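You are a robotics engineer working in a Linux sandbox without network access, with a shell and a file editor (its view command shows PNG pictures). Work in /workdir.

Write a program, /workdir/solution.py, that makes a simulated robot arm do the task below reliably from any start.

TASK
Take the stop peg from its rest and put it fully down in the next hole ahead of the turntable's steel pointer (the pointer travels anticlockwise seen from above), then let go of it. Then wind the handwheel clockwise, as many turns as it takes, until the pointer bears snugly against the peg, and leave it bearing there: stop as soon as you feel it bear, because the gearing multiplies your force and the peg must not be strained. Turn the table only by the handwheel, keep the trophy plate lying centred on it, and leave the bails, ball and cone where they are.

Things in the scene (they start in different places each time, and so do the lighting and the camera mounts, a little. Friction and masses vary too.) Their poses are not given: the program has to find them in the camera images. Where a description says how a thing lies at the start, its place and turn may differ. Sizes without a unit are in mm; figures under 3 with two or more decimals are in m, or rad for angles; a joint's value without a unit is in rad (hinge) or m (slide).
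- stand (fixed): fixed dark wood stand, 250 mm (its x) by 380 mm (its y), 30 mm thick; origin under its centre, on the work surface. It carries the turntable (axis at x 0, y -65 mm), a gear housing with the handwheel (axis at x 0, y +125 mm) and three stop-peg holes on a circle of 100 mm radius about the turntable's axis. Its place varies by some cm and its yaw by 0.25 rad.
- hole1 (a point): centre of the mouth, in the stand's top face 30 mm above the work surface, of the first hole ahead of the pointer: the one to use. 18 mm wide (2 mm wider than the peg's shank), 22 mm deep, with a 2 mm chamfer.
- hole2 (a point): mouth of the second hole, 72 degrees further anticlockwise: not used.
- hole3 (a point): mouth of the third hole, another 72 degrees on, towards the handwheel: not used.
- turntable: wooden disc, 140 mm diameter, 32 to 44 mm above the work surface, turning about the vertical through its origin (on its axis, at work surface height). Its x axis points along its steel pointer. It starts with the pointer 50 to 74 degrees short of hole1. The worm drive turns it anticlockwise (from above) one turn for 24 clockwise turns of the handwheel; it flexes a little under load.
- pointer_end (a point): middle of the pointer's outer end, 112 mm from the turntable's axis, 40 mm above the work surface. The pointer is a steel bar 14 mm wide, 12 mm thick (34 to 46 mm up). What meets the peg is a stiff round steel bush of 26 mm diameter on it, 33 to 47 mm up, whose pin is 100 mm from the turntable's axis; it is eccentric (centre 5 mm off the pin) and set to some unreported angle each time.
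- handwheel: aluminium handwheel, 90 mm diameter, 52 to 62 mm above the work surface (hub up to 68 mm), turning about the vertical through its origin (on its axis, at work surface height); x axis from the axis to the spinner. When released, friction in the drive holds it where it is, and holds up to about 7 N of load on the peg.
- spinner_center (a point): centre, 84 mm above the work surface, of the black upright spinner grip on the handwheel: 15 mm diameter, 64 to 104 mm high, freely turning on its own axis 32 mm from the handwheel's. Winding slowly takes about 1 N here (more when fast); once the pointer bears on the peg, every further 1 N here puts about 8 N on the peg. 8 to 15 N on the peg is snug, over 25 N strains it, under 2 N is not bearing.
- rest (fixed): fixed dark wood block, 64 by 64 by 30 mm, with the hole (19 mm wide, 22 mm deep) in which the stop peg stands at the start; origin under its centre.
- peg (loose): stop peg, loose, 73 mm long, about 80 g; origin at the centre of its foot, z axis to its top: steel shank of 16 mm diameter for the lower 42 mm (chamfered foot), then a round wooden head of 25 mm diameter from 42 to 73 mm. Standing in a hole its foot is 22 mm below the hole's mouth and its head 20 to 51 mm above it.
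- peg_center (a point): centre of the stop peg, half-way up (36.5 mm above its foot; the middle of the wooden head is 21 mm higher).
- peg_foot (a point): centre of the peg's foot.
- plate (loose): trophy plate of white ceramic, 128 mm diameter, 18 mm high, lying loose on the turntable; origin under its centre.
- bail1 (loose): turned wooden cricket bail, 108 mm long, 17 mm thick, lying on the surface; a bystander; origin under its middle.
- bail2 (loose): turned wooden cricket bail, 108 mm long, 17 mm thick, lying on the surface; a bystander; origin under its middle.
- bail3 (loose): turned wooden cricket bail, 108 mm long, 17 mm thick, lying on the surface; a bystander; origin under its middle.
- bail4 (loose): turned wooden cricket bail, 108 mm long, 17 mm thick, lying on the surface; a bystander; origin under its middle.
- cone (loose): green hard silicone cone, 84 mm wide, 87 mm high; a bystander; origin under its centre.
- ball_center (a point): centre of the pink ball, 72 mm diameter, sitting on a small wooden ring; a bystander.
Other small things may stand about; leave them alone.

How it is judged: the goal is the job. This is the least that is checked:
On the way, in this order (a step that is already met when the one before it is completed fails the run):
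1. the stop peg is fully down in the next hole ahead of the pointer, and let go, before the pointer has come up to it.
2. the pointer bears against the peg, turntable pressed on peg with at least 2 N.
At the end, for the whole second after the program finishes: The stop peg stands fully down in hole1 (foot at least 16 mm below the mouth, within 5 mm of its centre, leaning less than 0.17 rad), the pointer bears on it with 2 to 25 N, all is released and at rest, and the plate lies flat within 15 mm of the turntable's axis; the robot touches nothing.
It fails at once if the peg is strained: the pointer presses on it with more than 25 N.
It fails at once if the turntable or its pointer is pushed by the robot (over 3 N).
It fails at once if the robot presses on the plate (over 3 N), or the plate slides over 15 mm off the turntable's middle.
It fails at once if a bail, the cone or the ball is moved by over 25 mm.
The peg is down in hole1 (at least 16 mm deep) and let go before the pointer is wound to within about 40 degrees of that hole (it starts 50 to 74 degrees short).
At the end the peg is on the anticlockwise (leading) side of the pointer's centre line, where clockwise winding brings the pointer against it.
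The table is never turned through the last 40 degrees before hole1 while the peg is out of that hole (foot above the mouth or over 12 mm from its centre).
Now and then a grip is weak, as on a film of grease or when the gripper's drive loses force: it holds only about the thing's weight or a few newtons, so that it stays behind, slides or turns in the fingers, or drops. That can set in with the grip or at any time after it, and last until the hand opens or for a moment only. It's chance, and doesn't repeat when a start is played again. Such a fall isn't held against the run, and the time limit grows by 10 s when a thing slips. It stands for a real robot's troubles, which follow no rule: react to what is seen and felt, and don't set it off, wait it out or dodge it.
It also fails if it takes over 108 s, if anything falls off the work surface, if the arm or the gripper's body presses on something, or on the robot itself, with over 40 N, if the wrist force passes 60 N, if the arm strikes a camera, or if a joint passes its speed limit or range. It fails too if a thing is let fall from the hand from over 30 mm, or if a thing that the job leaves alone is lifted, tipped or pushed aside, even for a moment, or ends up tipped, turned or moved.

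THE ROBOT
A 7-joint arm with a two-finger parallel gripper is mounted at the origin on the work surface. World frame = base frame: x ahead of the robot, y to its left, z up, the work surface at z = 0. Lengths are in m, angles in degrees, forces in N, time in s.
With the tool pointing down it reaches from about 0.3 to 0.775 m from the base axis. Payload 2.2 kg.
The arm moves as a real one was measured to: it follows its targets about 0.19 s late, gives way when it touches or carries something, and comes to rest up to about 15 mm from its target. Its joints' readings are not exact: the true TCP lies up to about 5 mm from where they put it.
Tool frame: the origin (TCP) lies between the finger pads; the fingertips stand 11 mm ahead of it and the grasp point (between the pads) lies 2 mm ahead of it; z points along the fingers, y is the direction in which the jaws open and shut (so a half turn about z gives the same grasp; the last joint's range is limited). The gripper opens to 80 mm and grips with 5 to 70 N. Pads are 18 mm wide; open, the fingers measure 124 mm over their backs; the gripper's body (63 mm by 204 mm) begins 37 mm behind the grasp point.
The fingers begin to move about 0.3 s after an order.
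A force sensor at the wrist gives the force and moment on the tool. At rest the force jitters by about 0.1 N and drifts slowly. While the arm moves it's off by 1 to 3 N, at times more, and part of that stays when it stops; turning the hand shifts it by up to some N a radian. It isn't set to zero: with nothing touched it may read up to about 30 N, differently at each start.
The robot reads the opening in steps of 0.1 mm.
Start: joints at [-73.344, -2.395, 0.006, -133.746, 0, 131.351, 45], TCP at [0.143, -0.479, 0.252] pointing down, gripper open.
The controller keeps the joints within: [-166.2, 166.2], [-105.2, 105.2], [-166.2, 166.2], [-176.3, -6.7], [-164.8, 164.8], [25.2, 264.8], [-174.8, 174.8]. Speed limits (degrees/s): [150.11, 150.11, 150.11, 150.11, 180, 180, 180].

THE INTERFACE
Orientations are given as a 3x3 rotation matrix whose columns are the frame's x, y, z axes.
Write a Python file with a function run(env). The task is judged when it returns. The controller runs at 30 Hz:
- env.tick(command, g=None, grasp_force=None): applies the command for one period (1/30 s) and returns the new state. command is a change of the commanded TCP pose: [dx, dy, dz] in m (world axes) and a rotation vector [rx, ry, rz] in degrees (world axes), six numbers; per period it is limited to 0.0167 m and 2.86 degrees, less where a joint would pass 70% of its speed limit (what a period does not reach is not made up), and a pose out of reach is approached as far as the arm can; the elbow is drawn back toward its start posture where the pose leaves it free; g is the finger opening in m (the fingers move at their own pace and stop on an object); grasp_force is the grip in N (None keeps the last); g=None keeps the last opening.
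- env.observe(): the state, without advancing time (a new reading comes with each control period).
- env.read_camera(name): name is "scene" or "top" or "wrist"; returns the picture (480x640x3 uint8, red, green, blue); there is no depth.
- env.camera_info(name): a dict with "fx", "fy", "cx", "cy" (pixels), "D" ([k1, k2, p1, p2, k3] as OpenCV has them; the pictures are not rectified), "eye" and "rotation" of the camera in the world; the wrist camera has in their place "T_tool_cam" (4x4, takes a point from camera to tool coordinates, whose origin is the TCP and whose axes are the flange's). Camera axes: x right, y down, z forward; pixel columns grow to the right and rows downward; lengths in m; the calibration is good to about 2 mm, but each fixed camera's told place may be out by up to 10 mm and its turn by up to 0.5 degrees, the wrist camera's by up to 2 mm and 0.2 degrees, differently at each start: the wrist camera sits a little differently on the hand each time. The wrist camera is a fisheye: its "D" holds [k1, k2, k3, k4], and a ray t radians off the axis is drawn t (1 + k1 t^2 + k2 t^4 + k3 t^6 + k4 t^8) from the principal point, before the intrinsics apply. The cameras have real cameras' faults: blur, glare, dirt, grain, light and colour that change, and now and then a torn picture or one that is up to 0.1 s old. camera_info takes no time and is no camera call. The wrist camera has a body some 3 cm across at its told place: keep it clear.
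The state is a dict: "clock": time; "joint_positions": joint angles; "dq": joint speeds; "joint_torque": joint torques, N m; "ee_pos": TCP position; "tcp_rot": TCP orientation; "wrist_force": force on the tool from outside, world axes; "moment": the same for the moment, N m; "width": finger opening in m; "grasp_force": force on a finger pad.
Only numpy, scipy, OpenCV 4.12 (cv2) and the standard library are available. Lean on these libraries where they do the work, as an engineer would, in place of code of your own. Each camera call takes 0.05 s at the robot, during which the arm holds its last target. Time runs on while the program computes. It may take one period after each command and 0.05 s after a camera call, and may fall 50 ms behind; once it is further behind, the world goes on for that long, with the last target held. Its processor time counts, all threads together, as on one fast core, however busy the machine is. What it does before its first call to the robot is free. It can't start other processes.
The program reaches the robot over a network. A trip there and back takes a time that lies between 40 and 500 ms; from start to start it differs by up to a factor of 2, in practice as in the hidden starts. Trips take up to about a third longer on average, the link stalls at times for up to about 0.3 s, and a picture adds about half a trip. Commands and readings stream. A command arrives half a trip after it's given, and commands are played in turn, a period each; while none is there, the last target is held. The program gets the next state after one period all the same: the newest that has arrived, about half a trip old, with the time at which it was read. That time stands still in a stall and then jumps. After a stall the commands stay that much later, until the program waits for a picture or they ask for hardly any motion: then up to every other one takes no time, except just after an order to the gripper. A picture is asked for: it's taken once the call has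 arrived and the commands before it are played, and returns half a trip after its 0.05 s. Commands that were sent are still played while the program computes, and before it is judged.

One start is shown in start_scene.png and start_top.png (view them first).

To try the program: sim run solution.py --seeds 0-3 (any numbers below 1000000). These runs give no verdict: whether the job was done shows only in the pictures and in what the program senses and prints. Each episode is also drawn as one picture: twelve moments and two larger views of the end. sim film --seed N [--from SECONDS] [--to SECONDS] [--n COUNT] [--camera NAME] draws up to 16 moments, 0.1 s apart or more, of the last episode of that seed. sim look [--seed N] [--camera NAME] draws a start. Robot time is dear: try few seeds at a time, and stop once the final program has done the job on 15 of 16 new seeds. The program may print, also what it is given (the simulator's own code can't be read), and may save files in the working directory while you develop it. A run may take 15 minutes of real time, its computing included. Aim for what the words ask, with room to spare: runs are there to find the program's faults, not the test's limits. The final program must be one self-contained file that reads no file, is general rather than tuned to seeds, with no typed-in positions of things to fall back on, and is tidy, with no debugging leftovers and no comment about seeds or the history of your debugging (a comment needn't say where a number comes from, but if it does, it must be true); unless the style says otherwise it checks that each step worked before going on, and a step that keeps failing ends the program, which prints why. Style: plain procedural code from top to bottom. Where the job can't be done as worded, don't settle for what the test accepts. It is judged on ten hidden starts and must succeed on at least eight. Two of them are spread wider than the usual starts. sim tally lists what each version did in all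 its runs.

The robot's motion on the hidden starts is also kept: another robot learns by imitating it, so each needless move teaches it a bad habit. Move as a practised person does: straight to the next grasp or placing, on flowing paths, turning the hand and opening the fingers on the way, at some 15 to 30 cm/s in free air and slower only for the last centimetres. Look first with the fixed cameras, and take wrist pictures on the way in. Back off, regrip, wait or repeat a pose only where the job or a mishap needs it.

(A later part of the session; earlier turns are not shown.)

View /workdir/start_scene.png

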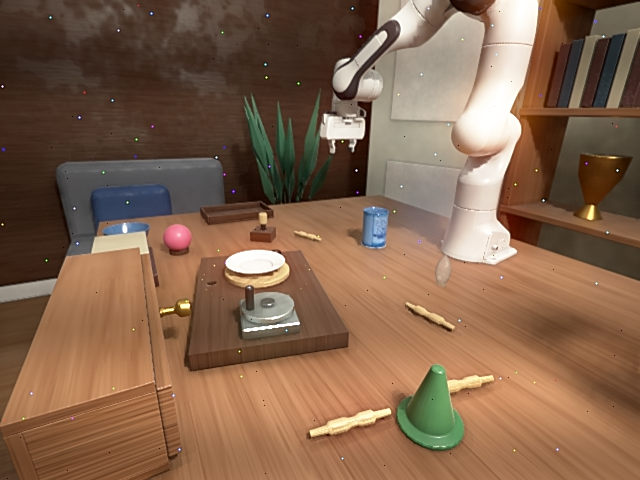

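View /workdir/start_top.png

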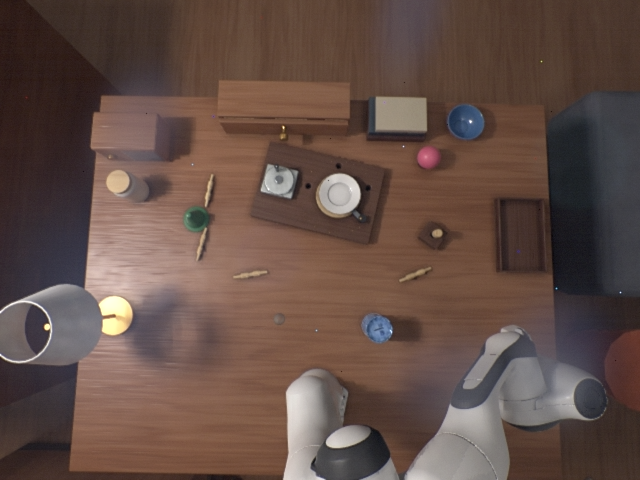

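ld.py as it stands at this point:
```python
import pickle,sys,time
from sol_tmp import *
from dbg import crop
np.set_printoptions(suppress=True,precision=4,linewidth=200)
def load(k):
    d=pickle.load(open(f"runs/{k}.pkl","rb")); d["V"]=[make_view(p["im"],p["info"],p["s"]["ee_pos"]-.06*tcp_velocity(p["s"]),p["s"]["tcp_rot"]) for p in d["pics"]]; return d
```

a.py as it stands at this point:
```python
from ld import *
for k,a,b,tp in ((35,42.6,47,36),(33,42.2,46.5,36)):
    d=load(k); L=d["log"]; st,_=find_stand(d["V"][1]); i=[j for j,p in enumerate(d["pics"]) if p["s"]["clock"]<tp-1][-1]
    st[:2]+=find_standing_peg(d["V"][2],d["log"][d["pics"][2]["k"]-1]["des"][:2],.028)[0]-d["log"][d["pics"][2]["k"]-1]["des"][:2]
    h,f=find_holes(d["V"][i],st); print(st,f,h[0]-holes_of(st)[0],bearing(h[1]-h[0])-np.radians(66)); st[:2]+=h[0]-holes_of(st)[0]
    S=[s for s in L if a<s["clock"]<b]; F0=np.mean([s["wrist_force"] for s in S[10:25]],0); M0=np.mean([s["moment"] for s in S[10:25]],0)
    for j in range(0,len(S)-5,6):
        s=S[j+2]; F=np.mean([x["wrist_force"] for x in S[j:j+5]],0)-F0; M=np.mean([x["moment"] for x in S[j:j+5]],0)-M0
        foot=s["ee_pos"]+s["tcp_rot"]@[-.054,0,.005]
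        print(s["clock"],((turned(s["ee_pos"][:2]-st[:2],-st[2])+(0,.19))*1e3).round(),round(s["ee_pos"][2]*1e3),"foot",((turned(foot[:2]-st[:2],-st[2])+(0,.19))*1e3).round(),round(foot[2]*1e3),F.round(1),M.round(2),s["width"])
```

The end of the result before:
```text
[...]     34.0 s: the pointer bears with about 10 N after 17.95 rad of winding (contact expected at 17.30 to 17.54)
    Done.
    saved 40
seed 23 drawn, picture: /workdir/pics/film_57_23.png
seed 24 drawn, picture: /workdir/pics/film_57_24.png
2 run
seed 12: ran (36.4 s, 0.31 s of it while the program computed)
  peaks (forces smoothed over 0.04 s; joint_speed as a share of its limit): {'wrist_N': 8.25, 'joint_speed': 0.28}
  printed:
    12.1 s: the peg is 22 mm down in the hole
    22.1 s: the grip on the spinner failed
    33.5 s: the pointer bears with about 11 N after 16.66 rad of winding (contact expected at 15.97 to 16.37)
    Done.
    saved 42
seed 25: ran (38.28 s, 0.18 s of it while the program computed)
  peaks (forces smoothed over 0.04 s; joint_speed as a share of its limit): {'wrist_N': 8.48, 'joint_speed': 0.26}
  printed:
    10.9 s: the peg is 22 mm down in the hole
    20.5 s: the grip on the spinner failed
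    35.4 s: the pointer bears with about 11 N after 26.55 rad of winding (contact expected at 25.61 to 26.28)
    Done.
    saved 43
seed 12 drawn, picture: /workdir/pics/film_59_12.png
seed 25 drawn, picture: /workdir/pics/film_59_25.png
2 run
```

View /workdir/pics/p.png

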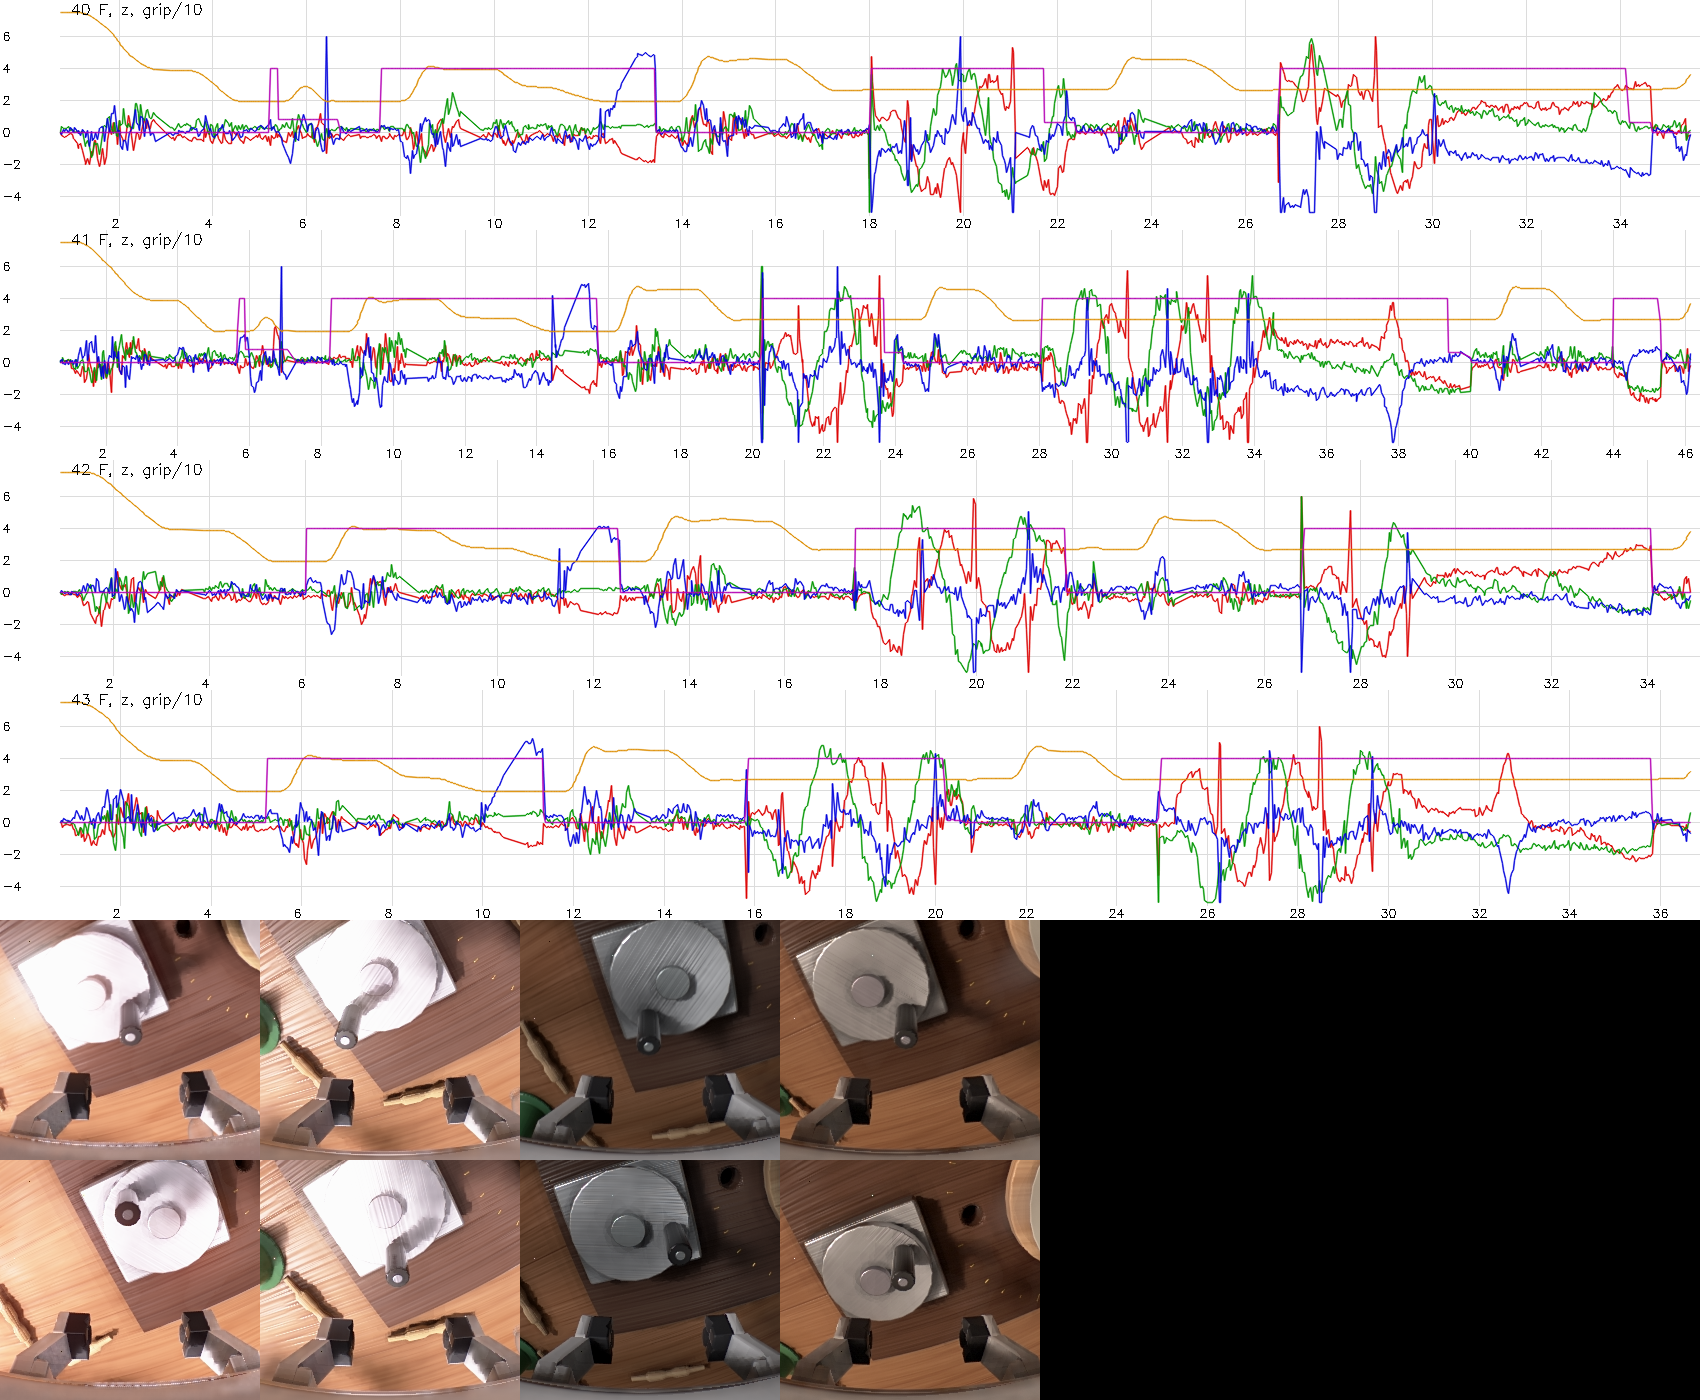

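```bash
cd /workdir; cat > a.py <<'E'
from ld import *
seen=set()
for k in list(range(10,32))+list(range(33,44)):
    d=load(k); V=d["V"]; P=d["pics"]; L=d["log"]; st,m=find_stand(V[1]); c=L[P[2]["k"]-1]["des"][:2]; xy,f=find_standing_peg(V[2],c,.028); st[:2]+=xy-c
    out=[m,f,*(1e3*(xy-c))]
    hv=[i for i,p in enumerate(P) if p["name"]=="wrist" and abs(p["s"]["ee_pos"][2]-.131)<.008 and np.linalg.norm(p["s"]["ee_pos"][:2]-holes_of(st)[0])<.02 and abs(p["s"]["width"]-.024)<.002]
    if hv:
        h,f=find_holes(V[hv[0]],st); out+=[f,*(1e3*(h[0]-holes_of(st)[0])),*find_winding(V[hv[0]],*h)]; st[:2]+=h[0]-holes_of(st)[0]
    sv=[i for i,p in enumerate(P) if p["name"]=="wrist" and abs(p["s"]["ee_pos"][2]-.15)<.009]
    if sv:
        (a,s),f=find_handwheel(V[sv[0]],st); out+=[f,*(1e3*(a-on_stand(st,WHEEL_AXIS))),1e3*np.linalg.norm(a-s)]
    print(k,np.round(out,2))
E
python3 a.py; cat solution.py
```

```text
10 [ 0.83  0.39 -2.4  -6.2   0.65 -2.2   5.2  18.08 18.68  0.37  4.   -1.   32.18]
11 [ 0.83  0.23 -0.8   1.2   0.62 -5.   -2.4  19.68 20.3   0.51  6.2  -2.6  30.83]
12 [ 0.81  0.3  -4.2   1.    0.66  0.7   1.6  25.07 25.87  0.37  1.   -3.   31.11]
13 [  0.8    0.38 -13.    -8.8    0.62   0.7    2.4   26.45  27.04   0.4    3.    -2.8   30.08]
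14 [  0.65   0.45  -4.4  -10.2 ]
15 [ 0.89  0.51 -0.4  -7.    0.77 -0.6   6.1  26.21 26.57  0.33  2.4  -2.6  32.17]
16 [ 0.64  0.29  4.8  -2.4   0.72  2.1   1.4  15.95 16.37  0.41  2.4  -4.6  32.73]
17 [  0.83   0.53 -11.8   -8.4    0.78  -0.3   -1.4   25.97  26.57   0.45  -5.2   -5.2   31.22]
18 [0.77 0.48 2.4  6.4 ]
19 [  0.83   0.43  -7.6  -16.  ]
20 [ 0.84  0.4  -5.4  -5.6 ]
21 [  0.85   0.46   7.6  -14.4 ]
22 [  0.83   0.43  -7.4  -16.2 ]
23 [ 0.77  0.46  2.4   6.2   0.71  0.5  -0.3  24.96 25.22]
24 [ 0.84  0.4  -5.4  -5.8   0.56  7.   -1.1  17.52 17.98]
25 [  0.85   0.46   7.6  -14.4    0.76  -2.3   -0.9   18.5   18.97]
26 [  0.83   0.45  -7.4  -16.2 ]
27 [  0.83   0.39  -5.6  -10.8    0.53   2.8    6.7   21.97  22.86]
28 [ 0.77  0.47  2.4   6.6   0.7   0.5  -0.6  24.85 25.02]
29 [  0.86   0.41 -12.   -12.4    0.77  -0.1    0.2   15.65  16.1 ]
30 [  0.89   0.36 -13.2  -13.6    0.72   2.1    3.5   20.17  20.53]
31 [ 0.83  0.44 -4.    6.2   0.76  1.7  -1.7  19.44 19.77]
33 [ 0.86  0.4  -0.4   3.2   0.7  -3.9  -3.1  25.29 25.92]
34 [  0.89   0.35 -13.2  -13.6 ]
35 [ 0.83  0.44 -4.    6.4 ]
36 [  0.85   0.45   7.4  -14.2 ]
37 [ 0.86  0.4  -0.6   3.2 ]
38 [ 0.83  0.44 -4.    6.4 ]
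39 [  0.89   0.36 -13.2  -13.6    0.75   2.2    3.8   19.99  20.33]
40 [  0.86   0.55   5.8  -21.     0.75   0.4    5.6   17.3   17.54   0.38   5.4   -2.2   31.88]
41 [ 0.81  0.38 -0.8   4.6   0.77 -3.4  -0.3  25.69 26.13  0.46  2.8  -5.   31.11]
42 [  0.65   0.46  -3.8  -10.2    0.76  -4.6    1.1   15.97  16.37   0.4   -3.4   -5.8   33.17]
43 [ 0.74  0.5   2.   -2.8   0.77  7.1   1.1  25.61 26.28  0.38  8.6  -1.4  31.52]
"""Put the stop peg into the hole ahead of the turntable's pointer, then wind the pointer up against it.

The fixed cameras give the rough layout. One wrist picture on the way in to each of the peg, the hole and
the spinner gives the exact place. The peg is lowered by feel. The handwheel is wound briskly up to just
short of where the pointer is seen to meet the peg, and from there slowly, until the drive is felt to load.
"""
from types import SimpleNamespace

import cv2
import numpy as np
from scipy.spatial.transform import Rotation

# The things, in metres. Places on the stand are in the stand's frame.
STAND_HALF = np.array([0.125, 0.190])
TABLE_AXIS = np.array([0.0, -0.065])
WHEEL_AXIS = np.array([0.0, 0.125])
HOLE_ANGLES = np.radians([-60.0, 12.0, 84.0])
HOLE_CIRCLE = 0.100
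MOUTH_Z, FOOT_Z = 0.030, 0.008                # a hole's mouth and its bottom
HEAD_R, HEAD_Z = 0.0125, (0.050, 0.081)      # the peg's head, with the peg down in a hole
SHANK_R, BUSH_R = 0.008, 0.013
SPINNER_R, SPINNER_Z = 0.0075, (0.064, 0.104)
CRANK, GEAR = 0.032, 24
HEAD_TO_FOOT = 0.0575                        # from the middle of the head
ANY_WINDING = GEAR * np.radians([33, 67])    # what the handwheel may have to be turned, from any start
UP = np.array([0, 0, 1.0])


class GiveUp(Exception):
    """A step keeps failing."""


# ---------------------------------------------------------------- geometry

def unit(angle):
    return np.stack([np.cos(angle), np.sin(angle)], -1)


def bearing(xy):
    return np.arctan2(xy[..., 1], xy[..., 0])


def wrap(angle):
    return (angle + np.pi) % (2 * np.pi) - np.pi


def turned(xy, angle):
    return np.asarray(xy) @ np.array([unit(angle), unit(angle + np.pi / 2)])


def at(xy, z):
    """Points in the plane, put at height z."""
    xy = np.asarray(xy)
    return np.concatenate([xy, np.broadcast_to(z, xy.shape[:-1])[..., None]], -1)


def grid(centre, half, step):
    nx, ny = np.round(np.broadcast_to(half, 2) / step).astype(int)
    return np.moveaxis(np.mgrid[-nx:nx + 1, -ny:ny + 1], 0, -1) * step + centre


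def on_stand(stand, xy):
    return stand[:2] + turned(xy, stand[2])


def over_stand(stand, xy, margin=0.0):
    return (np.abs(turned(xy - stand[:2], -stand[2])) < STAND_HALF + margin).all(-1)


def holes_of(stand):
    return on_stand(stand, TABLE_AXIS + HOLE_CIRCLE * unit(HOLE_ANGLES))


# ---------------------------------------------------------------- pictures

def make_view(picture, info, tcp, tool):
    """A picture as log colours (so that contrast doesn't depend on the light) with its camera."""
    colour = np.log(cv2.GaussianBlur(picture.astype(np.float32), (0, 0), 0.8) + 10)
    view = SimpleNamespace(**info, colour=colour, grey=colour.mean(2), fisheye="T_tool_cam" in info)
    if view.fisheye:
        view.eye = tcp + tool @ view.T_tool_cam[:3, 3]
        view.rotation = tool @ view.T_tool_cam[:3, :3]
    return view


def project(view, points):
    x, y, z = np.moveaxis((points - view.eye) @ view.rotation, -1, 0)
    if view.fisheye:
        r = np.hypot(x, y) + 1e-12
        t = np.arctan2(r, z)
        scale = t * np.polyval(np.r_[view.D[::-1], 1], t * t) / r
        u, v = x * scale, y * scale
    else:
        k1, k2, p1, p2, k3 = view.D
        x, y = x / z, y / z
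        r2 = x * x + y * y
        scale = np.polyval([k3, k2, k1, 1], r2)
        u = x * scale + 2 * p1 * x * y + p2 * (r2 + 2 * x * x)
        v = y * scale + 2 * p2 * x * y + p1 * (r2 + 2 * y * y)
    return np.stack([view.fx * u + view.cx, view.fy * v + view.cy], -1).astype(np.float32)


def sample(view, image, points):
    """The image's values at a two-dimensional array of world points."""
    return cv2.remap(image, project(view, points), None, cv2.INTER_LINEAR, borderMode=cv2.BORDER_REPLICATE)


# An outline is an array with a row for each of its points: the place (3), the outward normal (3),
# and how the inside's colour stands out from the outside's (3), which is one of these:
LIGHT, DARK, OTHER = np.full(3, 1 / 3), np.full(3, -1 / 3), np.zeros(3)
PALE_WOOD, STEEL = np.array([-1.3, 3.1, -1.4]), np.array([-1.0, 0, 1.0])


def circle(xy, radius, z, shade, angles=np.radians(np.arange(0, 360, 15))):
    return np.c_[at(xy + radius * unit(angles), z), at(unit(angles), 0), np.tile(shade, (len(angles), 1))]


def cylinder(view, xy, radius, heights, shade):
    """Silhouette of an upright cylinder: near half of the lower rim, far half of the upper, two sides."""
    near = bearing(view.eye[:2] - xy)
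    half = np.radians(np.arange(-75, 76, 15))
    sides = [circle(xy, radius, z, shade, near + np.radians([-88, 88])) for z in np.linspace(*heights, 7)]
    return np.vstack([circle(xy, radius, heights[0], shade, near + half),
                      circle(xy, radius, heights[1], shade, near + np.pi + half), *sides])


def outline_fit(view, outline, shifts, gap):
    """How well the picture shows the outline (1 at best), for each of the shifts."""
    points = outline[:, :3] + shifts[:, None]
    across = gap * outline[:, 3:6]
    step = sample(view, view.colour, points - across) - sample(view, view.colour, points + across)
    shade = outline[:, 6:]
    contrast = np.where(shade.any(1), (step * shade).sum(-1), np.linalg.norm(step, axis=-1))
    return (contrast / (np.abs(contrast) + 0.25)).mean(1)


def locate(view, outline_at, guess, reach, pixel=0.0008):
    """Where within reach of the guess outline_at(xy) fits best, coarse to fine, and how well."""
    for half, step, gap in ((reach, 1.5 * pixel, 2 * pixel), (2 * pixel, pixel / 4, 1.3 * pixel)):
        shifts = grid((0, 0), half, step).reshape(-1, 2)
        fit = outline_fit(view, outline_at(guess), at(shifts, 0), gap)
        guess = guess + shifts[fit.argmax()]
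    return guess, fit.max()


def hole_outline(xy):
    return circle(xy, 0.0095, MOUTH_Z - 0.0015, DARK)


def head_outline(view, xy):
    return cylinder(view, xy, HEAD_R, (HEAD_Z[0], HEAD_Z[1] - 0.003), PALE_WOOD)


def standing_peg_outline(view, xy):
    rim = circle(xy, 0.0105, MOUTH_Z - 0.001, DARK, bearing(view.eye[:2] - xy) + np.radians(np.arange(-70, 71, 10)))
    return np.vstack([head_outline(view, xy), rim])


def lying_peg_outline(xy, yaw, z):
    """A peg on its side, with the middle of its head at xy and z, and its head end towards yaw."""
    rows = [(u, side * HEAD_R, 0, side, *PALE_WOOD) for u in np.linspace(-0.013, 0.013, 7) for side in (-1, 1)]
    rows += [(end * 0.0155, v, end, 0, *PALE_WOOD) for v in np.linspace(-0.009, 0.009, 6) for end in (-1, 1)]
    rows += [(u, side * SHANK_R, 0, side, *STEEL) for u in np.linspace(-0.055, -0.019, 8) for side in (-1, 1)]
    rows = np.array(rows)
    heights = z + 0.1 * rows[:, 0]     # it slopes down to its foot
    return np.c_[at(xy + turned(rows[:, :2], yaw), heights), at(turned(rows[:, 2:4], yaw), 0), rows[:, 4:]]


def spinner_outline(view, xy):
    cap = circle(xy, 0.003, SPINNER_Z[1], LIGHT, np.radians(np.arange(0, 360, 30)))
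    return np.vstack([cylinder(view, xy, SPINNER_R, (SPINNER_Z[0] + 0.003, SPINNER_Z[1]), DARK), cap])


def stand_outline(stand):
    rows = [hole_outline(xy)[::2] for xy in holes_of(stand)]
    for normal in unit(np.radians([0, 90, 180, 270])):
        edge = (normal + np.linspace(-0.95, 0.95, 20)[:, None] * normal[::-1]) * STAND_HALF
        rows.append(np.c_[at(on_stand(stand, edge), MOUTH_Z), np.tile(np.r_[turned(normal, stand[2]), 0, DARK], (20, 1))])
    return np.vstack(rows)


# ---------------------------------------------------------------- finding the things

def find_stand(top):
    """The stand's x, y and yaw, and how well it fits: a dark board with a pale plate and gear housing."""
    places, patch = grid((0.55, 0), (0.40, 0.60), 0.005), grid((0, 0), (0.20, 0.23), 0.005)
    red, _, blue = cv2.split(sample(top, top.colour, at(places, 0.04)))
    matches = []
    for yaw in np.arange(-0.72, 0.73, 0.04):
        local = turned(patch, -yaw)
        pale = (np.abs(local - WHEEL_AXIS) < 0.048).all(-1) | (np.linalg.norm(local - TABLE_AXIS, axis=-1) < 0.066)
        board = (np.abs(local) < STAND_HALF).all(-1) & ~pale
        match = (0.75 * cv2.matchTemplate(blue - 0.6 * red, np.float32(pale), cv2.TM_CCOEFF_NORMED)
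                 + 0.25 * cv2.matchTemplate(-red, np.float32(board), cv2.TM_CCOEFF_NORMED))
        _, best, _, (col, row) = cv2.minMaxLoc(match)
        matches.append((best, *(places[row, col] - patch[0, 0]), yaw))
    match, x, y, rough_yaw = max(matches)
    fits = []
    for yaw in rough_yaw + np.arange(-0.08, 0.081, 0.01):
        xy, fit = locate(top, lambda p: stand_outline(np.r_[p, yaw]), np.array([x, y]), 0.014, 0.0025)
        fits.append((fit, *xy, yaw))
    return np.array(max(fits)[1:]), match


def peg_likeness(view, places):
    """For each place: is there a light head over a dark block on the lighter work surface?"""
    near = bearing(view.eye[:2] - places)[:, None]

    def ring(radius, degrees, z):
        points = at(places[:, None] + radius * unit(near + np.radians(degrees)), z)
        return sample(view, view.colour, points)[..., :2].mean(-1)

    head = ring(0.005, [0, 90, 180, 270], 0.070).mean(1)
    block = ring(0.024, np.arange(-100, 101, 25), MOUTH_Z)
    surface = ring(0.056, np.arange(-135, 136, 22.5), 0)
    return np.minimum(head - np.percentile(block, 85, axis=1),
                      1.5 * (np.percentile(surface, 30, axis=1) - block.mean(1)))


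def find_peg(top, scene, stand):
    """Places where the peg may stand in its rest, the likeliest first."""
    places = grid((0.5, 0), (0.30, 0.62), 0.004)
    plan = sample(top, top.grey, at(places, 0.072))
    blobs = cv2.GaussianBlur(plan, (0, 0), 1.5) - cv2.GaussianBlur(plan, (0, 0), 5)
    blobs[over_stand(stand, places, 0.02)] = -1
    blobs[blobs < cv2.dilate(blobs, np.ones((7, 7)))] = -1
    order = np.argsort(-blobs, axis=None)[:30]
    spots, score = places.reshape(-1, 2)[order], blobs.ravel()[order]
    for view, reach, step, weight in ((top, 0.004, 0.002, 1.0), (scene, 0.028, 0.004, 0.4)):
        around = spots[:, None] + grid((0, 0), reach, step).reshape(-1, 2)
        score += weight * peg_likeness(view, around.reshape(-1, 2)).reshape(len(spots), -1).max(1)
    return spots[np.argsort(-score)]


def find_spinner(view, axis, reach, pixel):
    """The spinner's place, searched for all round the handwheel's axis, and how well it fits."""
    gap = 2 * pixel
    shifts = at(grid((0, 0), reach, gap).reshape(-1, 2), 0)
    rough = []
    for xy in axis + CRANK * unit(np.radians(np.arange(0, 360, 10))):
        fit = outline_fit(view, spinner_outline(view, xy), shifts, gap)
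        rough.append((fit.max(), *(xy + shifts[fit.argmax(), :2])))
    return locate(view, lambda xy: spinner_outline(view, xy), np.array(max(rough)[1:]), gap, pixel)


def wheel_outline(xy):
    return np.vstack([circle(xy, 0.045, 0.062, OTHER, np.radians(np.arange(0, 360, 10))), circle(xy, 0.0115, 0.068, OTHER)])


def find_standing_peg(view, guess, reach):
    """The place of a peg that stands in a hole, and how well its head fits."""
    xy, _ = locate(view, lambda xy: standing_peg_outline(view, xy), guess, reach)
    return xy, outline_fit(view, head_outline(view, xy), np.zeros((1, 3)), 0.001)[0]


def find_lying_peg(view, stand, around, reach):
    """The head's place and the yaw of a peg that lies on the work surface or the stand, and how well it fits."""
    places = grid(around, reach + 0.02, 0.002)
    places = at(places, 0.014 + MOUTH_Z * over_stand(stand, places))
    plan = sample(view, view.colour @ np.float32(PALE_WOOD), places)
    blobs = cv2.GaussianBlur(plan, (0, 0), 3) - cv2.GaussianBlur(plan, (0, 0), 8)
    blobs[blobs < cv2.dilate(blobs, np.ones((9, 9)))] = -1
    shifts = at(grid((0, 0), 0.006, 0.002).reshape(-1, 2), 0)
    _, rough_yaw, x, y, z = max(
        (outline_fit(view, lying_peg_outline(spot[:2], yaw, spot[2]), shifts, 0.002).max(), yaw, *spot)
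        for spot in places.reshape(-1, 3)[np.argsort(-blobs, axis=None)[:15]]
        for yaw in np.radians(np.arange(0, 360, 10)))
    fits = []
    for yaw in rough_yaw + np.radians(np.arange(-8, 9, 2)):
        xy, fit = locate(view, lambda p: lying_peg_outline(p, yaw, z), np.array([x, y]), 0.007, 0.001)
        fits.append((fit, yaw, *xy))
    fit, yaw, x, y = max(fits)
    return (np.array([x, y, z]), yaw), fit


def find_handwheel(view, stand):
    """The handwheel's axis and the spinner's place, and how well the spinner fits."""
    axis, _ = locate(view, wheel_outline, on_stand(stand, WHEEL_AXIS), 0.009)
    spinner, fit = find_spinner(view, axis, 0.002, 0.0007)
    return (axis, spinner), fit


def find_holes(view, stand):
    """The places of the first two holes, and how well the first one fits."""
    first, second = holes_of(stand)[:2]
    shift, _ = locate(view, lambda d: np.vstack([hole_outline(first + d), hole_outline(second + d)]),
                      np.zeros(2), 0.022, 0.0012)
    hole1, fit1 = locate(view, hole_outline, first + shift, 0.006)
    hole2, fit2 = locate(view, hole_outline, second + hole1 - first, 0.008)
< truncated lines 323-539 >
... 0.027:
        return True
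    open_hand(arm, PEG_OPENING)
    return False


def look_for_standing_peg(arm, job, guess, reach):
    arm.opening = PEG_OPENING
    go_over(arm, guess, PEG_HOVER_Z, job.hand)
    return measure(arm, lambda view: find_standing_peg(view, guess, reach), 0.24)[0]


def grip_standing_peg(arm, peg):
    """Grip the peg by its head. Returns its foot and axis in the tool frame, or None if the grip is bad."""
    if arm.pos[2] > 0.110:
        move(arm, at(peg, 0.110), at(peg, PEG_GRIP_Z), speed=0.08)
    if not peg_gripped(arm):
        return None
    tcp, tool = arm.state["ee_pos"], arm.state["tcp_rot"]
    return (at(peg, FOOT_Z) - tcp) @ tool, UP @ tool


def grip_lying_peg(arm, job, head, yaw):
    """Grip the fallen peg's head from above, its foot away from the camera. Returns whether it is held."""
    low_half_width = 0.08 if head[2] < MOUTH_Z else 0.03     # of the part of the hand that comes below the plate's rim
    across = head[:2] + np.linspace(-low_half_width, low_half_width, 17)[:, None] * unit(yaw + np.pi / 2)
    if np.linalg.norm(across - on_stand(job.stand, TABLE_AXIS), axis=1).min() < 0.085:
        raise GiveUp("the fallen peg lies too near the plate to be gripped")
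    middle = bearing(head) + np.pi / 4     # the hand's yaw with the last joint at zero
    hand = pointing_down(middle + np.clip(wrap(yaw - middle), -2.9, 2.9))
    arm.opening = 0.040
    go_over(arm, head[:2], 0.125, hand)
    found, _ = measure(arm, lambda view: find_lying_peg(view, job.stand, head[:2], 0.02), 0.25)
    head = head if found is None else found[0]
    free = arm.state["wrist_force"]
    if move(arm, head + 0.05 * UP, head + 0.002 * UP, speed=0.05,
            until=lambda state: state["wrist_force"][2] - free[2] > 8):
        move(arm, head + 0.1 * UP)
        raise GiveUp("something is in the way of gripping the fallen peg")
    return peg_gripped(arm)


def right_peg(arm, job):
    """Swing the peg upright between the pads by pushing its foot against the side of the stand.
    Returns its foot and axis in the tool frame, or None if it slips, or misses the stand and is laid down again."""
    heading = job.stand[2] + np.pi / 2 + 0.2     # a little aslant, for the last joint's sake
    wall, inward = on_stand(job.stand, (-0.09, -STAND_HALF[1])), at(unit(heading), 0)
    level = pointing_down(heading - np.pi)

    def pivot(share):
        height = np.interp(share, [0, 0.45, 0.75, 1], [0.051, 0.053, 0.062, 0.068])     # the foot stays low
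        return at(wall, height) - (SHANK_R + 0.045 * (1 - share)) * inward

    def tilted(share):
        return Rotation.from_rotvec(np.radians(42) * share * np.cross(UP, inward)) * level

    if go_over(arm, pivot(0)[:2], PEG_HOVER_Z, level, peg_lost):
        return None
    move(arm, pivot(0), rot=tilted(1), speed=0.05)
    arm.grip = SWINGING_GRIP
    hold(arm, 0.4, (1, 1, 1))
    for share in np.linspace(0, 1, 90):
        step(arm, pivot(share), tilted(1))
    forces = []
    for share in ease(np.linspace(1, 0, 90)):
        step(arm, pivot(1), tilted(share))
        forces.append(arm.state["wrist_force"] @ inward)
    hold(arm, 0.6, (1, 1, 1))
    arm.grip = PEG_GRIP
    move(arm, arm.pos - 0.008 * inward)
    free = hold(arm, 0.4) @ inward
    if peg_lost(arm.state):
        return None
    if free - np.median(forces[45:]) < 0.6:
        move(arm, at(arm.pos[:2] - 0.06 * inward[:2], 0.03), speed=0.06)
        open_hand(arm, PEG_OPENING)
        return None
    return HEAD_TO_FOOT * UP, -UP


def lower_peg(arm, aim, foot):
    """Lower the peg's foot at aim, giving way to the hole's chamfer, until it stands firmly on something."""
    free = hold(arm, DT, (1, 1, 1))
    reach = arm.rot.apply(foot)
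    start, height = arm.pos[:2] + reach[:2], arm.pos[2] + reach[2]
    force, speed, lined_up, firm = np.zeros(3), 0.0, False, 0.0
    for t in np.arange(DT, 7, DT):
        state = arm.state
        actual = state["ee_pos"] + state["tcp_rot"] @ foot
        force += 0.3 * (state["wrist_force"] - free - force)
        enough_force, enough_time = (2.0, 0.1) if actual[2] < FOOT_Z + 0.003 else (7.0, 0.8)
        firm = firm + DT if force[2] > enough_force else 0.0
        if firm > enough_time or actual[2] < FOOT_Z - 0.005 or peg_lost(state):
            break
        near = actual[2] < MOUTH_Z + 0.018
        lined_up = lined_up or t > 2 or (near and np.linalg.norm(actual[:2] - aim) < 0.0013)
        if force[2] > 1.5:
            aim = aim + np.clip(force[:2], -3, 3) * 0.002 * DT
        wanted = np.clip(3.5 * (height - MOUTH_Z - 0.005), 0.03 * lined_up, 0.12)
        speed = min(wanted, speed + 0.5 * DT, 0.006 * (9 - force[2]), max(3 * (height - FOOT_Z + 0.003), 0.01))
        height -= speed * DT
        reach += 0.15 * (state["tcp_rot"] @ foot - reach)
        step(arm, at(start + (aim - start) * ease(t / 0.5), height) - reach, arm.rot, (1, 1, 0))
    arm.pos = at(arm.pos[:2], max(arm.pos[2], arm.state["ee_pos"][2] - 0.002))     # stop pressing


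def foot_as_seen(view, foot, upright):
    """The held peg's foot in the tool frame, allowing for a slide between the pads."""
    (sideways, upwards), fit = find_peg_in_hand(view, foot, upright)
    if fit < 0.3:
        return foot
    return foot + sideways + (abs(upwards) > 0.004) * upwards * upright


def carry_peg(arm, job):
    """Bring the gripped peg over hole1. Returns False if it slips from the fingers, or if the grip
    weakens while the peg is still in its rest: then it is set down there again."""
    start = arm.pos

    def grip_fails(state):
        in_rest = np.linalg.norm(arm.pos - at(job.rest, PEG_GRIP_Z)) < 0.015
        return peg_lost(state) or (in_rest and state["grasp_force"] < 0.5 * PEG_GRIP)

    if not go_over(arm, holes_of(job.stand)[0], PEG_HOVER_Z, job.hand, grip_fails):
        return True
    if not peg_lost(arm.state):
        move(arm, start)
        open_hand(arm, PEG_OPENING)
    return False


def put_peg_in_hole(arm, job, foot, upright):
    """Put the gripped peg fully down in hole1 and let go. Returns False if the grip fails first."""
    # Should the peg stop on the rim, it has turned between the pads, which only lets it err along the tool's x.
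    for allowance in (0, 0, 0.005, -0.005, 0.010, -0.010):
        if not carry_peg(arm, job):
            return False
        holes, view = measure(arm, lambda view: find_holes(view, job.stand), 0.22)
        if holes is None:
            raise GiveUp("the hole ahead of the pointer can't be seen")
        job.stand[:2] += holes[0] - holes_of(job.stand)[0]
        job.winding = find_winding(view, *holes)
        if peg_lost(arm.state):
            return False
        lower_peg(arm, holes[0], foot_as_seen(view, foot, upright) + (allowance, 0, 0))
        view = look(arm)
        if peg_lost(arm.state):
            return False
        depth = MOUTH_Z - (arm.state["ee_pos"] + arm.state["tcp_rot"] @ foot_as_seen(view, foot, upright))[2]
        report(arm, f"the peg is {1000 * depth:.0f} mm down in the hole")
        if depth > 0.016:
            open_hand(arm, PEG_OPENING)
            return True
    raise GiveUp("the peg does not go into the hole")


def look_for_slipped_peg(arm, job):
    """Where the peg has got to: ("hole", place), ("rest", place) or ("fallen", (head, yaw))."""
    hole, here = holes_of(job.stand)[0], arm.pos[:2]
    arm.opening = PEG_OPENING
    if np.linalg.norm(here - hole) < 0.015 and look_for_standing_peg(arm, job, hole, 0.002) is not None:
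        return "hole", hole
    if np.linalg.norm(here - job.rest) < 0.1:
        place = look_for_standing_peg(arm, job, job.rest, 0.006)
        if place is not None:
            return "rest", place
    move(arm, at(arm.pos[:2], 0.20))
    view = look(arm)
    if find_standing_peg(view, job.rest, 0.008)[1] > 0.3:
        place = look_for_standing_peg(arm, job, job.rest, 0.006)
        if place is not None:
            return "rest", place
    holes, fit = find_holes(view, job.stand)
    if fit > 0.3:
        job.stand[:2] += holes[0] - hole
    lying, fit = find_lying_peg(view, job.stand, arm.pos[:2], 0.2)
    if fit < 0.25:
        raise GiveUp("the fallen peg can't be found")
    return "fallen", lying


def place_peg(arm, job, spots):
    """Take the peg from the first of the spots at which it stands, and leave it standing in hole1."""
    for spot in spots[:3]:
        job.rest = look_for_standing_peg(arm, job, spot, 0.028)
        if job.rest is not None:
            break
    else:
        raise GiveUp("the peg can't be found")
    job.stand[:2] += job.rest - spot     # the top camera's error is much the same for both
    where, place = "rest", job.rest
    for _ in range(5):
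        if where == "rest":
            grip = grip_standing_peg(arm, place)
        else:
            grip = grip_lying_peg(arm, job, *place) and right_peg(arm, job)
        if grip and put_peg_in_hole(arm, job, *grip):
            return
        report(arm, "the grip on the peg failed")
        set_down_again = grip and where == "rest" and np.allclose(arm.pos, at(place, PEG_GRIP_Z))
        if not set_down_again:
            where, place = look_for_slipped_peg(arm, job)
        if where == "hole":
            return
    raise GiveUp("the peg keeps slipping from the fingers")


# ---------------------------------------------------------------- the handwheel

SPINNER_GRIP_Z, SPINNER_HOVER_Z = 0.090, 0.150
SPINNER_OPENING, SPINNER_GRIP = 0.045, 40
WINDING_YAW = -0.45                   # keeps the hand's long side across the arm's reach
FAST, SLOW, CREEP = 2.8, 0.4, 0.05    # rad/s at the handwheel
FEELING_MARGIN = 0.7                  # rad of slow winding before the earliest that the pointer may arrive
USUAL_DRAG = np.array([1.05, 0.95, 0, 0])   # at the spinner: friction, N per rad/s, the sensor's x and y offset
SNUG = 1.3                            # N at the spinner on top of the drag: some 10 N on the peg


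def spinner_lost(state):
    return not 0.012 < state["width"] < 0.018 or state["grasp_force"] < 0.3 * SPINNER_GRIP


def grip_spinner(arm, job, guess):
    """Go to the spinner and grip it. Returns the handwheel's angle and the wrist force before the grip."""
    arm.opening = SPINNER_OPENING
    go_over(arm, guess, SPINNER_HOVER_Z, pointing_down(WINDING_YAW))
    found, _ = measure(arm, lambda view: find_handwheel(view, job.stand), 0.18)
    if found is None:
        raise GiveUp("the spinner can't be seen")
    axis, spinner = found
    move(arm, at(spinner, 0.128), at(spinner, SPINNER_GRIP_Z), speed=0.08)
    free = hold(arm, 0.1, (1, 1, 1))
    close_hand(arm, SPINNER_GRIP)
    return bearing(spinner - axis), free


def fit_drag(record, wound):
    """The drive's drag, fitted to the winding that lies too far back for the pointer to have borne in it."""
    record = np.array(record)
    record = record[(record[:, 0] < wound - 0.5) & (record[:, 3] > 0.1)]
    angle, force, terms = record[:, 0], record[:, 1], record[:, 2:]
    weight = np.exp((angle - wound) / 6) / (0.5 + terms[:, 1])
    rows = np.vstack([terms * weight[:, None], 0.3 * np.eye(4)])
    return np.linalg.lstsq(rows, np.r_[force * weight, 0.3 * USUAL_DRAG], rcond=None)[0]


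def wind(arm, job, wheel):
    """Wind clockwise until the pointer bears. Returns the load felt, or None if the grip on the spinner fails."""
    centre = arm.state["ee_pos"][:2] - CRANK * unit(wheel.start - wheel.wound)
    arm.pos = at(arm.state["ee_pos"][:2], arm.pos[2])
    feel_from = job.winding[0] - FEELING_MARGIN
    asked, rate, loads = wheel.wound, 0.0, [0.0] * 6
    while True:
        state = arm.state
        crank = state["ee_pos"][:2] - centre
        stray = np.linalg.norm(crank) - CRANK
        if spinner_lost(state) or abs(stray) > 0.008:
            return None
        turn = wrap(wheel.start - bearing(crank) - wheel.wound)
        wheel.wound += turn
        centre += min(1.5 * abs(turn), 0.2) * stray * unit(bearing(crank))

        ahead = unit(bearing(crank) - np.pi / 2)
        force = (wheel.free - state["wrist_force"])[:2] @ ahead
        terms = np.r_[1, tcp_velocity(state)[:2] @ ahead / CRANK, ahead]
        wheel.record.append(np.r_[wheel.wound, force, terms])
        loads.append(force - terms @ fit_drag(wheel.record, wheel.wound))
        load = np.mean(loads[-6:])
        if wheel.wound > feel_from and load > SNUG:
            return load
        if wheel.wound > job.winding[1] + 3:
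            raise GiveUp("the pointer has not met the peg where it should")
        if asked - wheel.wound > 5 or state["clock"] > 100:
            raise GiveUp("the handwheel does not turn")

        if asked < feel_from:
            wanted = min(FAST, np.sqrt(SLOW ** 2 + 5 * (feel_from - asked)))
        else:
            wanted = np.clip(0.36 * (SNUG + 0.1 - load), CREEP, SLOW)
        rate = min(wanted, rate + 4 * DT)
        asked += rate * DT
        angle = wheel.start - asked
        push = at(USUAL_DRAG[1] * rate * unit(angle - np.pi / 2), 0)
        step(arm, at(centre + CRANK * unit(angle), SPINNER_GRIP_Z), arm.rot, (0, 0, 0), push)


def wind_to_peg(arm, job, angle):
    """Wind the pointer up against the peg and let go; angle is about where the spinner is."""
    wheel = SimpleNamespace(start=None, free=None, wound=0.0, record=[])
    for _ in range(5):
        angle, free = grip_spinner(arm, job, on_stand(job.stand, WHEEL_AXIS) + CRANK * unit(angle))
        if wheel.start is None:
            wheel.start, wheel.free = angle, free
        wheel.wound += wrap(wheel.start - angle - wheel.wound)
        load = wind(arm, job, wheel)
        if load is not None:
            report(arm, f"the pointer bears with about {8 * load:.0f} N after {wheel.wound:.2f} rad of winding "
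                        f"(contact expected at {job.winding[0]:.2f} to {job.winding[1]:.2f})")
            open_hand(arm, 0.070)
            move(arm, at(arm.pos[:2], SPINNER_HOVER_Z), servo=(0, 0, 0))
            return
        report(arm, "the grip on the spinner failed")
        if arm.state["width"] > 0.012:
            open_hand(arm, SPINNER_OPENING)
        angle = wheel.start - wheel.wound
    raise GiveUp("the spinner keeps slipping from the fingers")


# ---------------------------------------------------------------- the job

def run(env):
    arm = start_arm(env)
    try:
        scene = look(arm, "scene")
        stand, top = measure(arm, find_stand, 0.35, "top")
        if stand is None:
            raise GiveUp("the stand can't be seen")
        axis = on_stand(stand, WHEEL_AXIS)
        spinner, _ = find_spinner(top, axis, 0.002, 0.0018)
        hand = pointing_down(stand[2] + HOLE_ANGLES[0] - 0.15)     # the camera faces the hole and the pointer
        job = SimpleNamespace(stand=stand, hand=hand, rest=None, winding=ANY_WINDING)
        place_peg(arm, job, find_peg(top, scene, stand))
        wind_to_peg(arm, job, bearing(spinner - axis))
        print("Done.")
    except GiveUp as reason:
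        print(f"Stopped: {reason}.")
```

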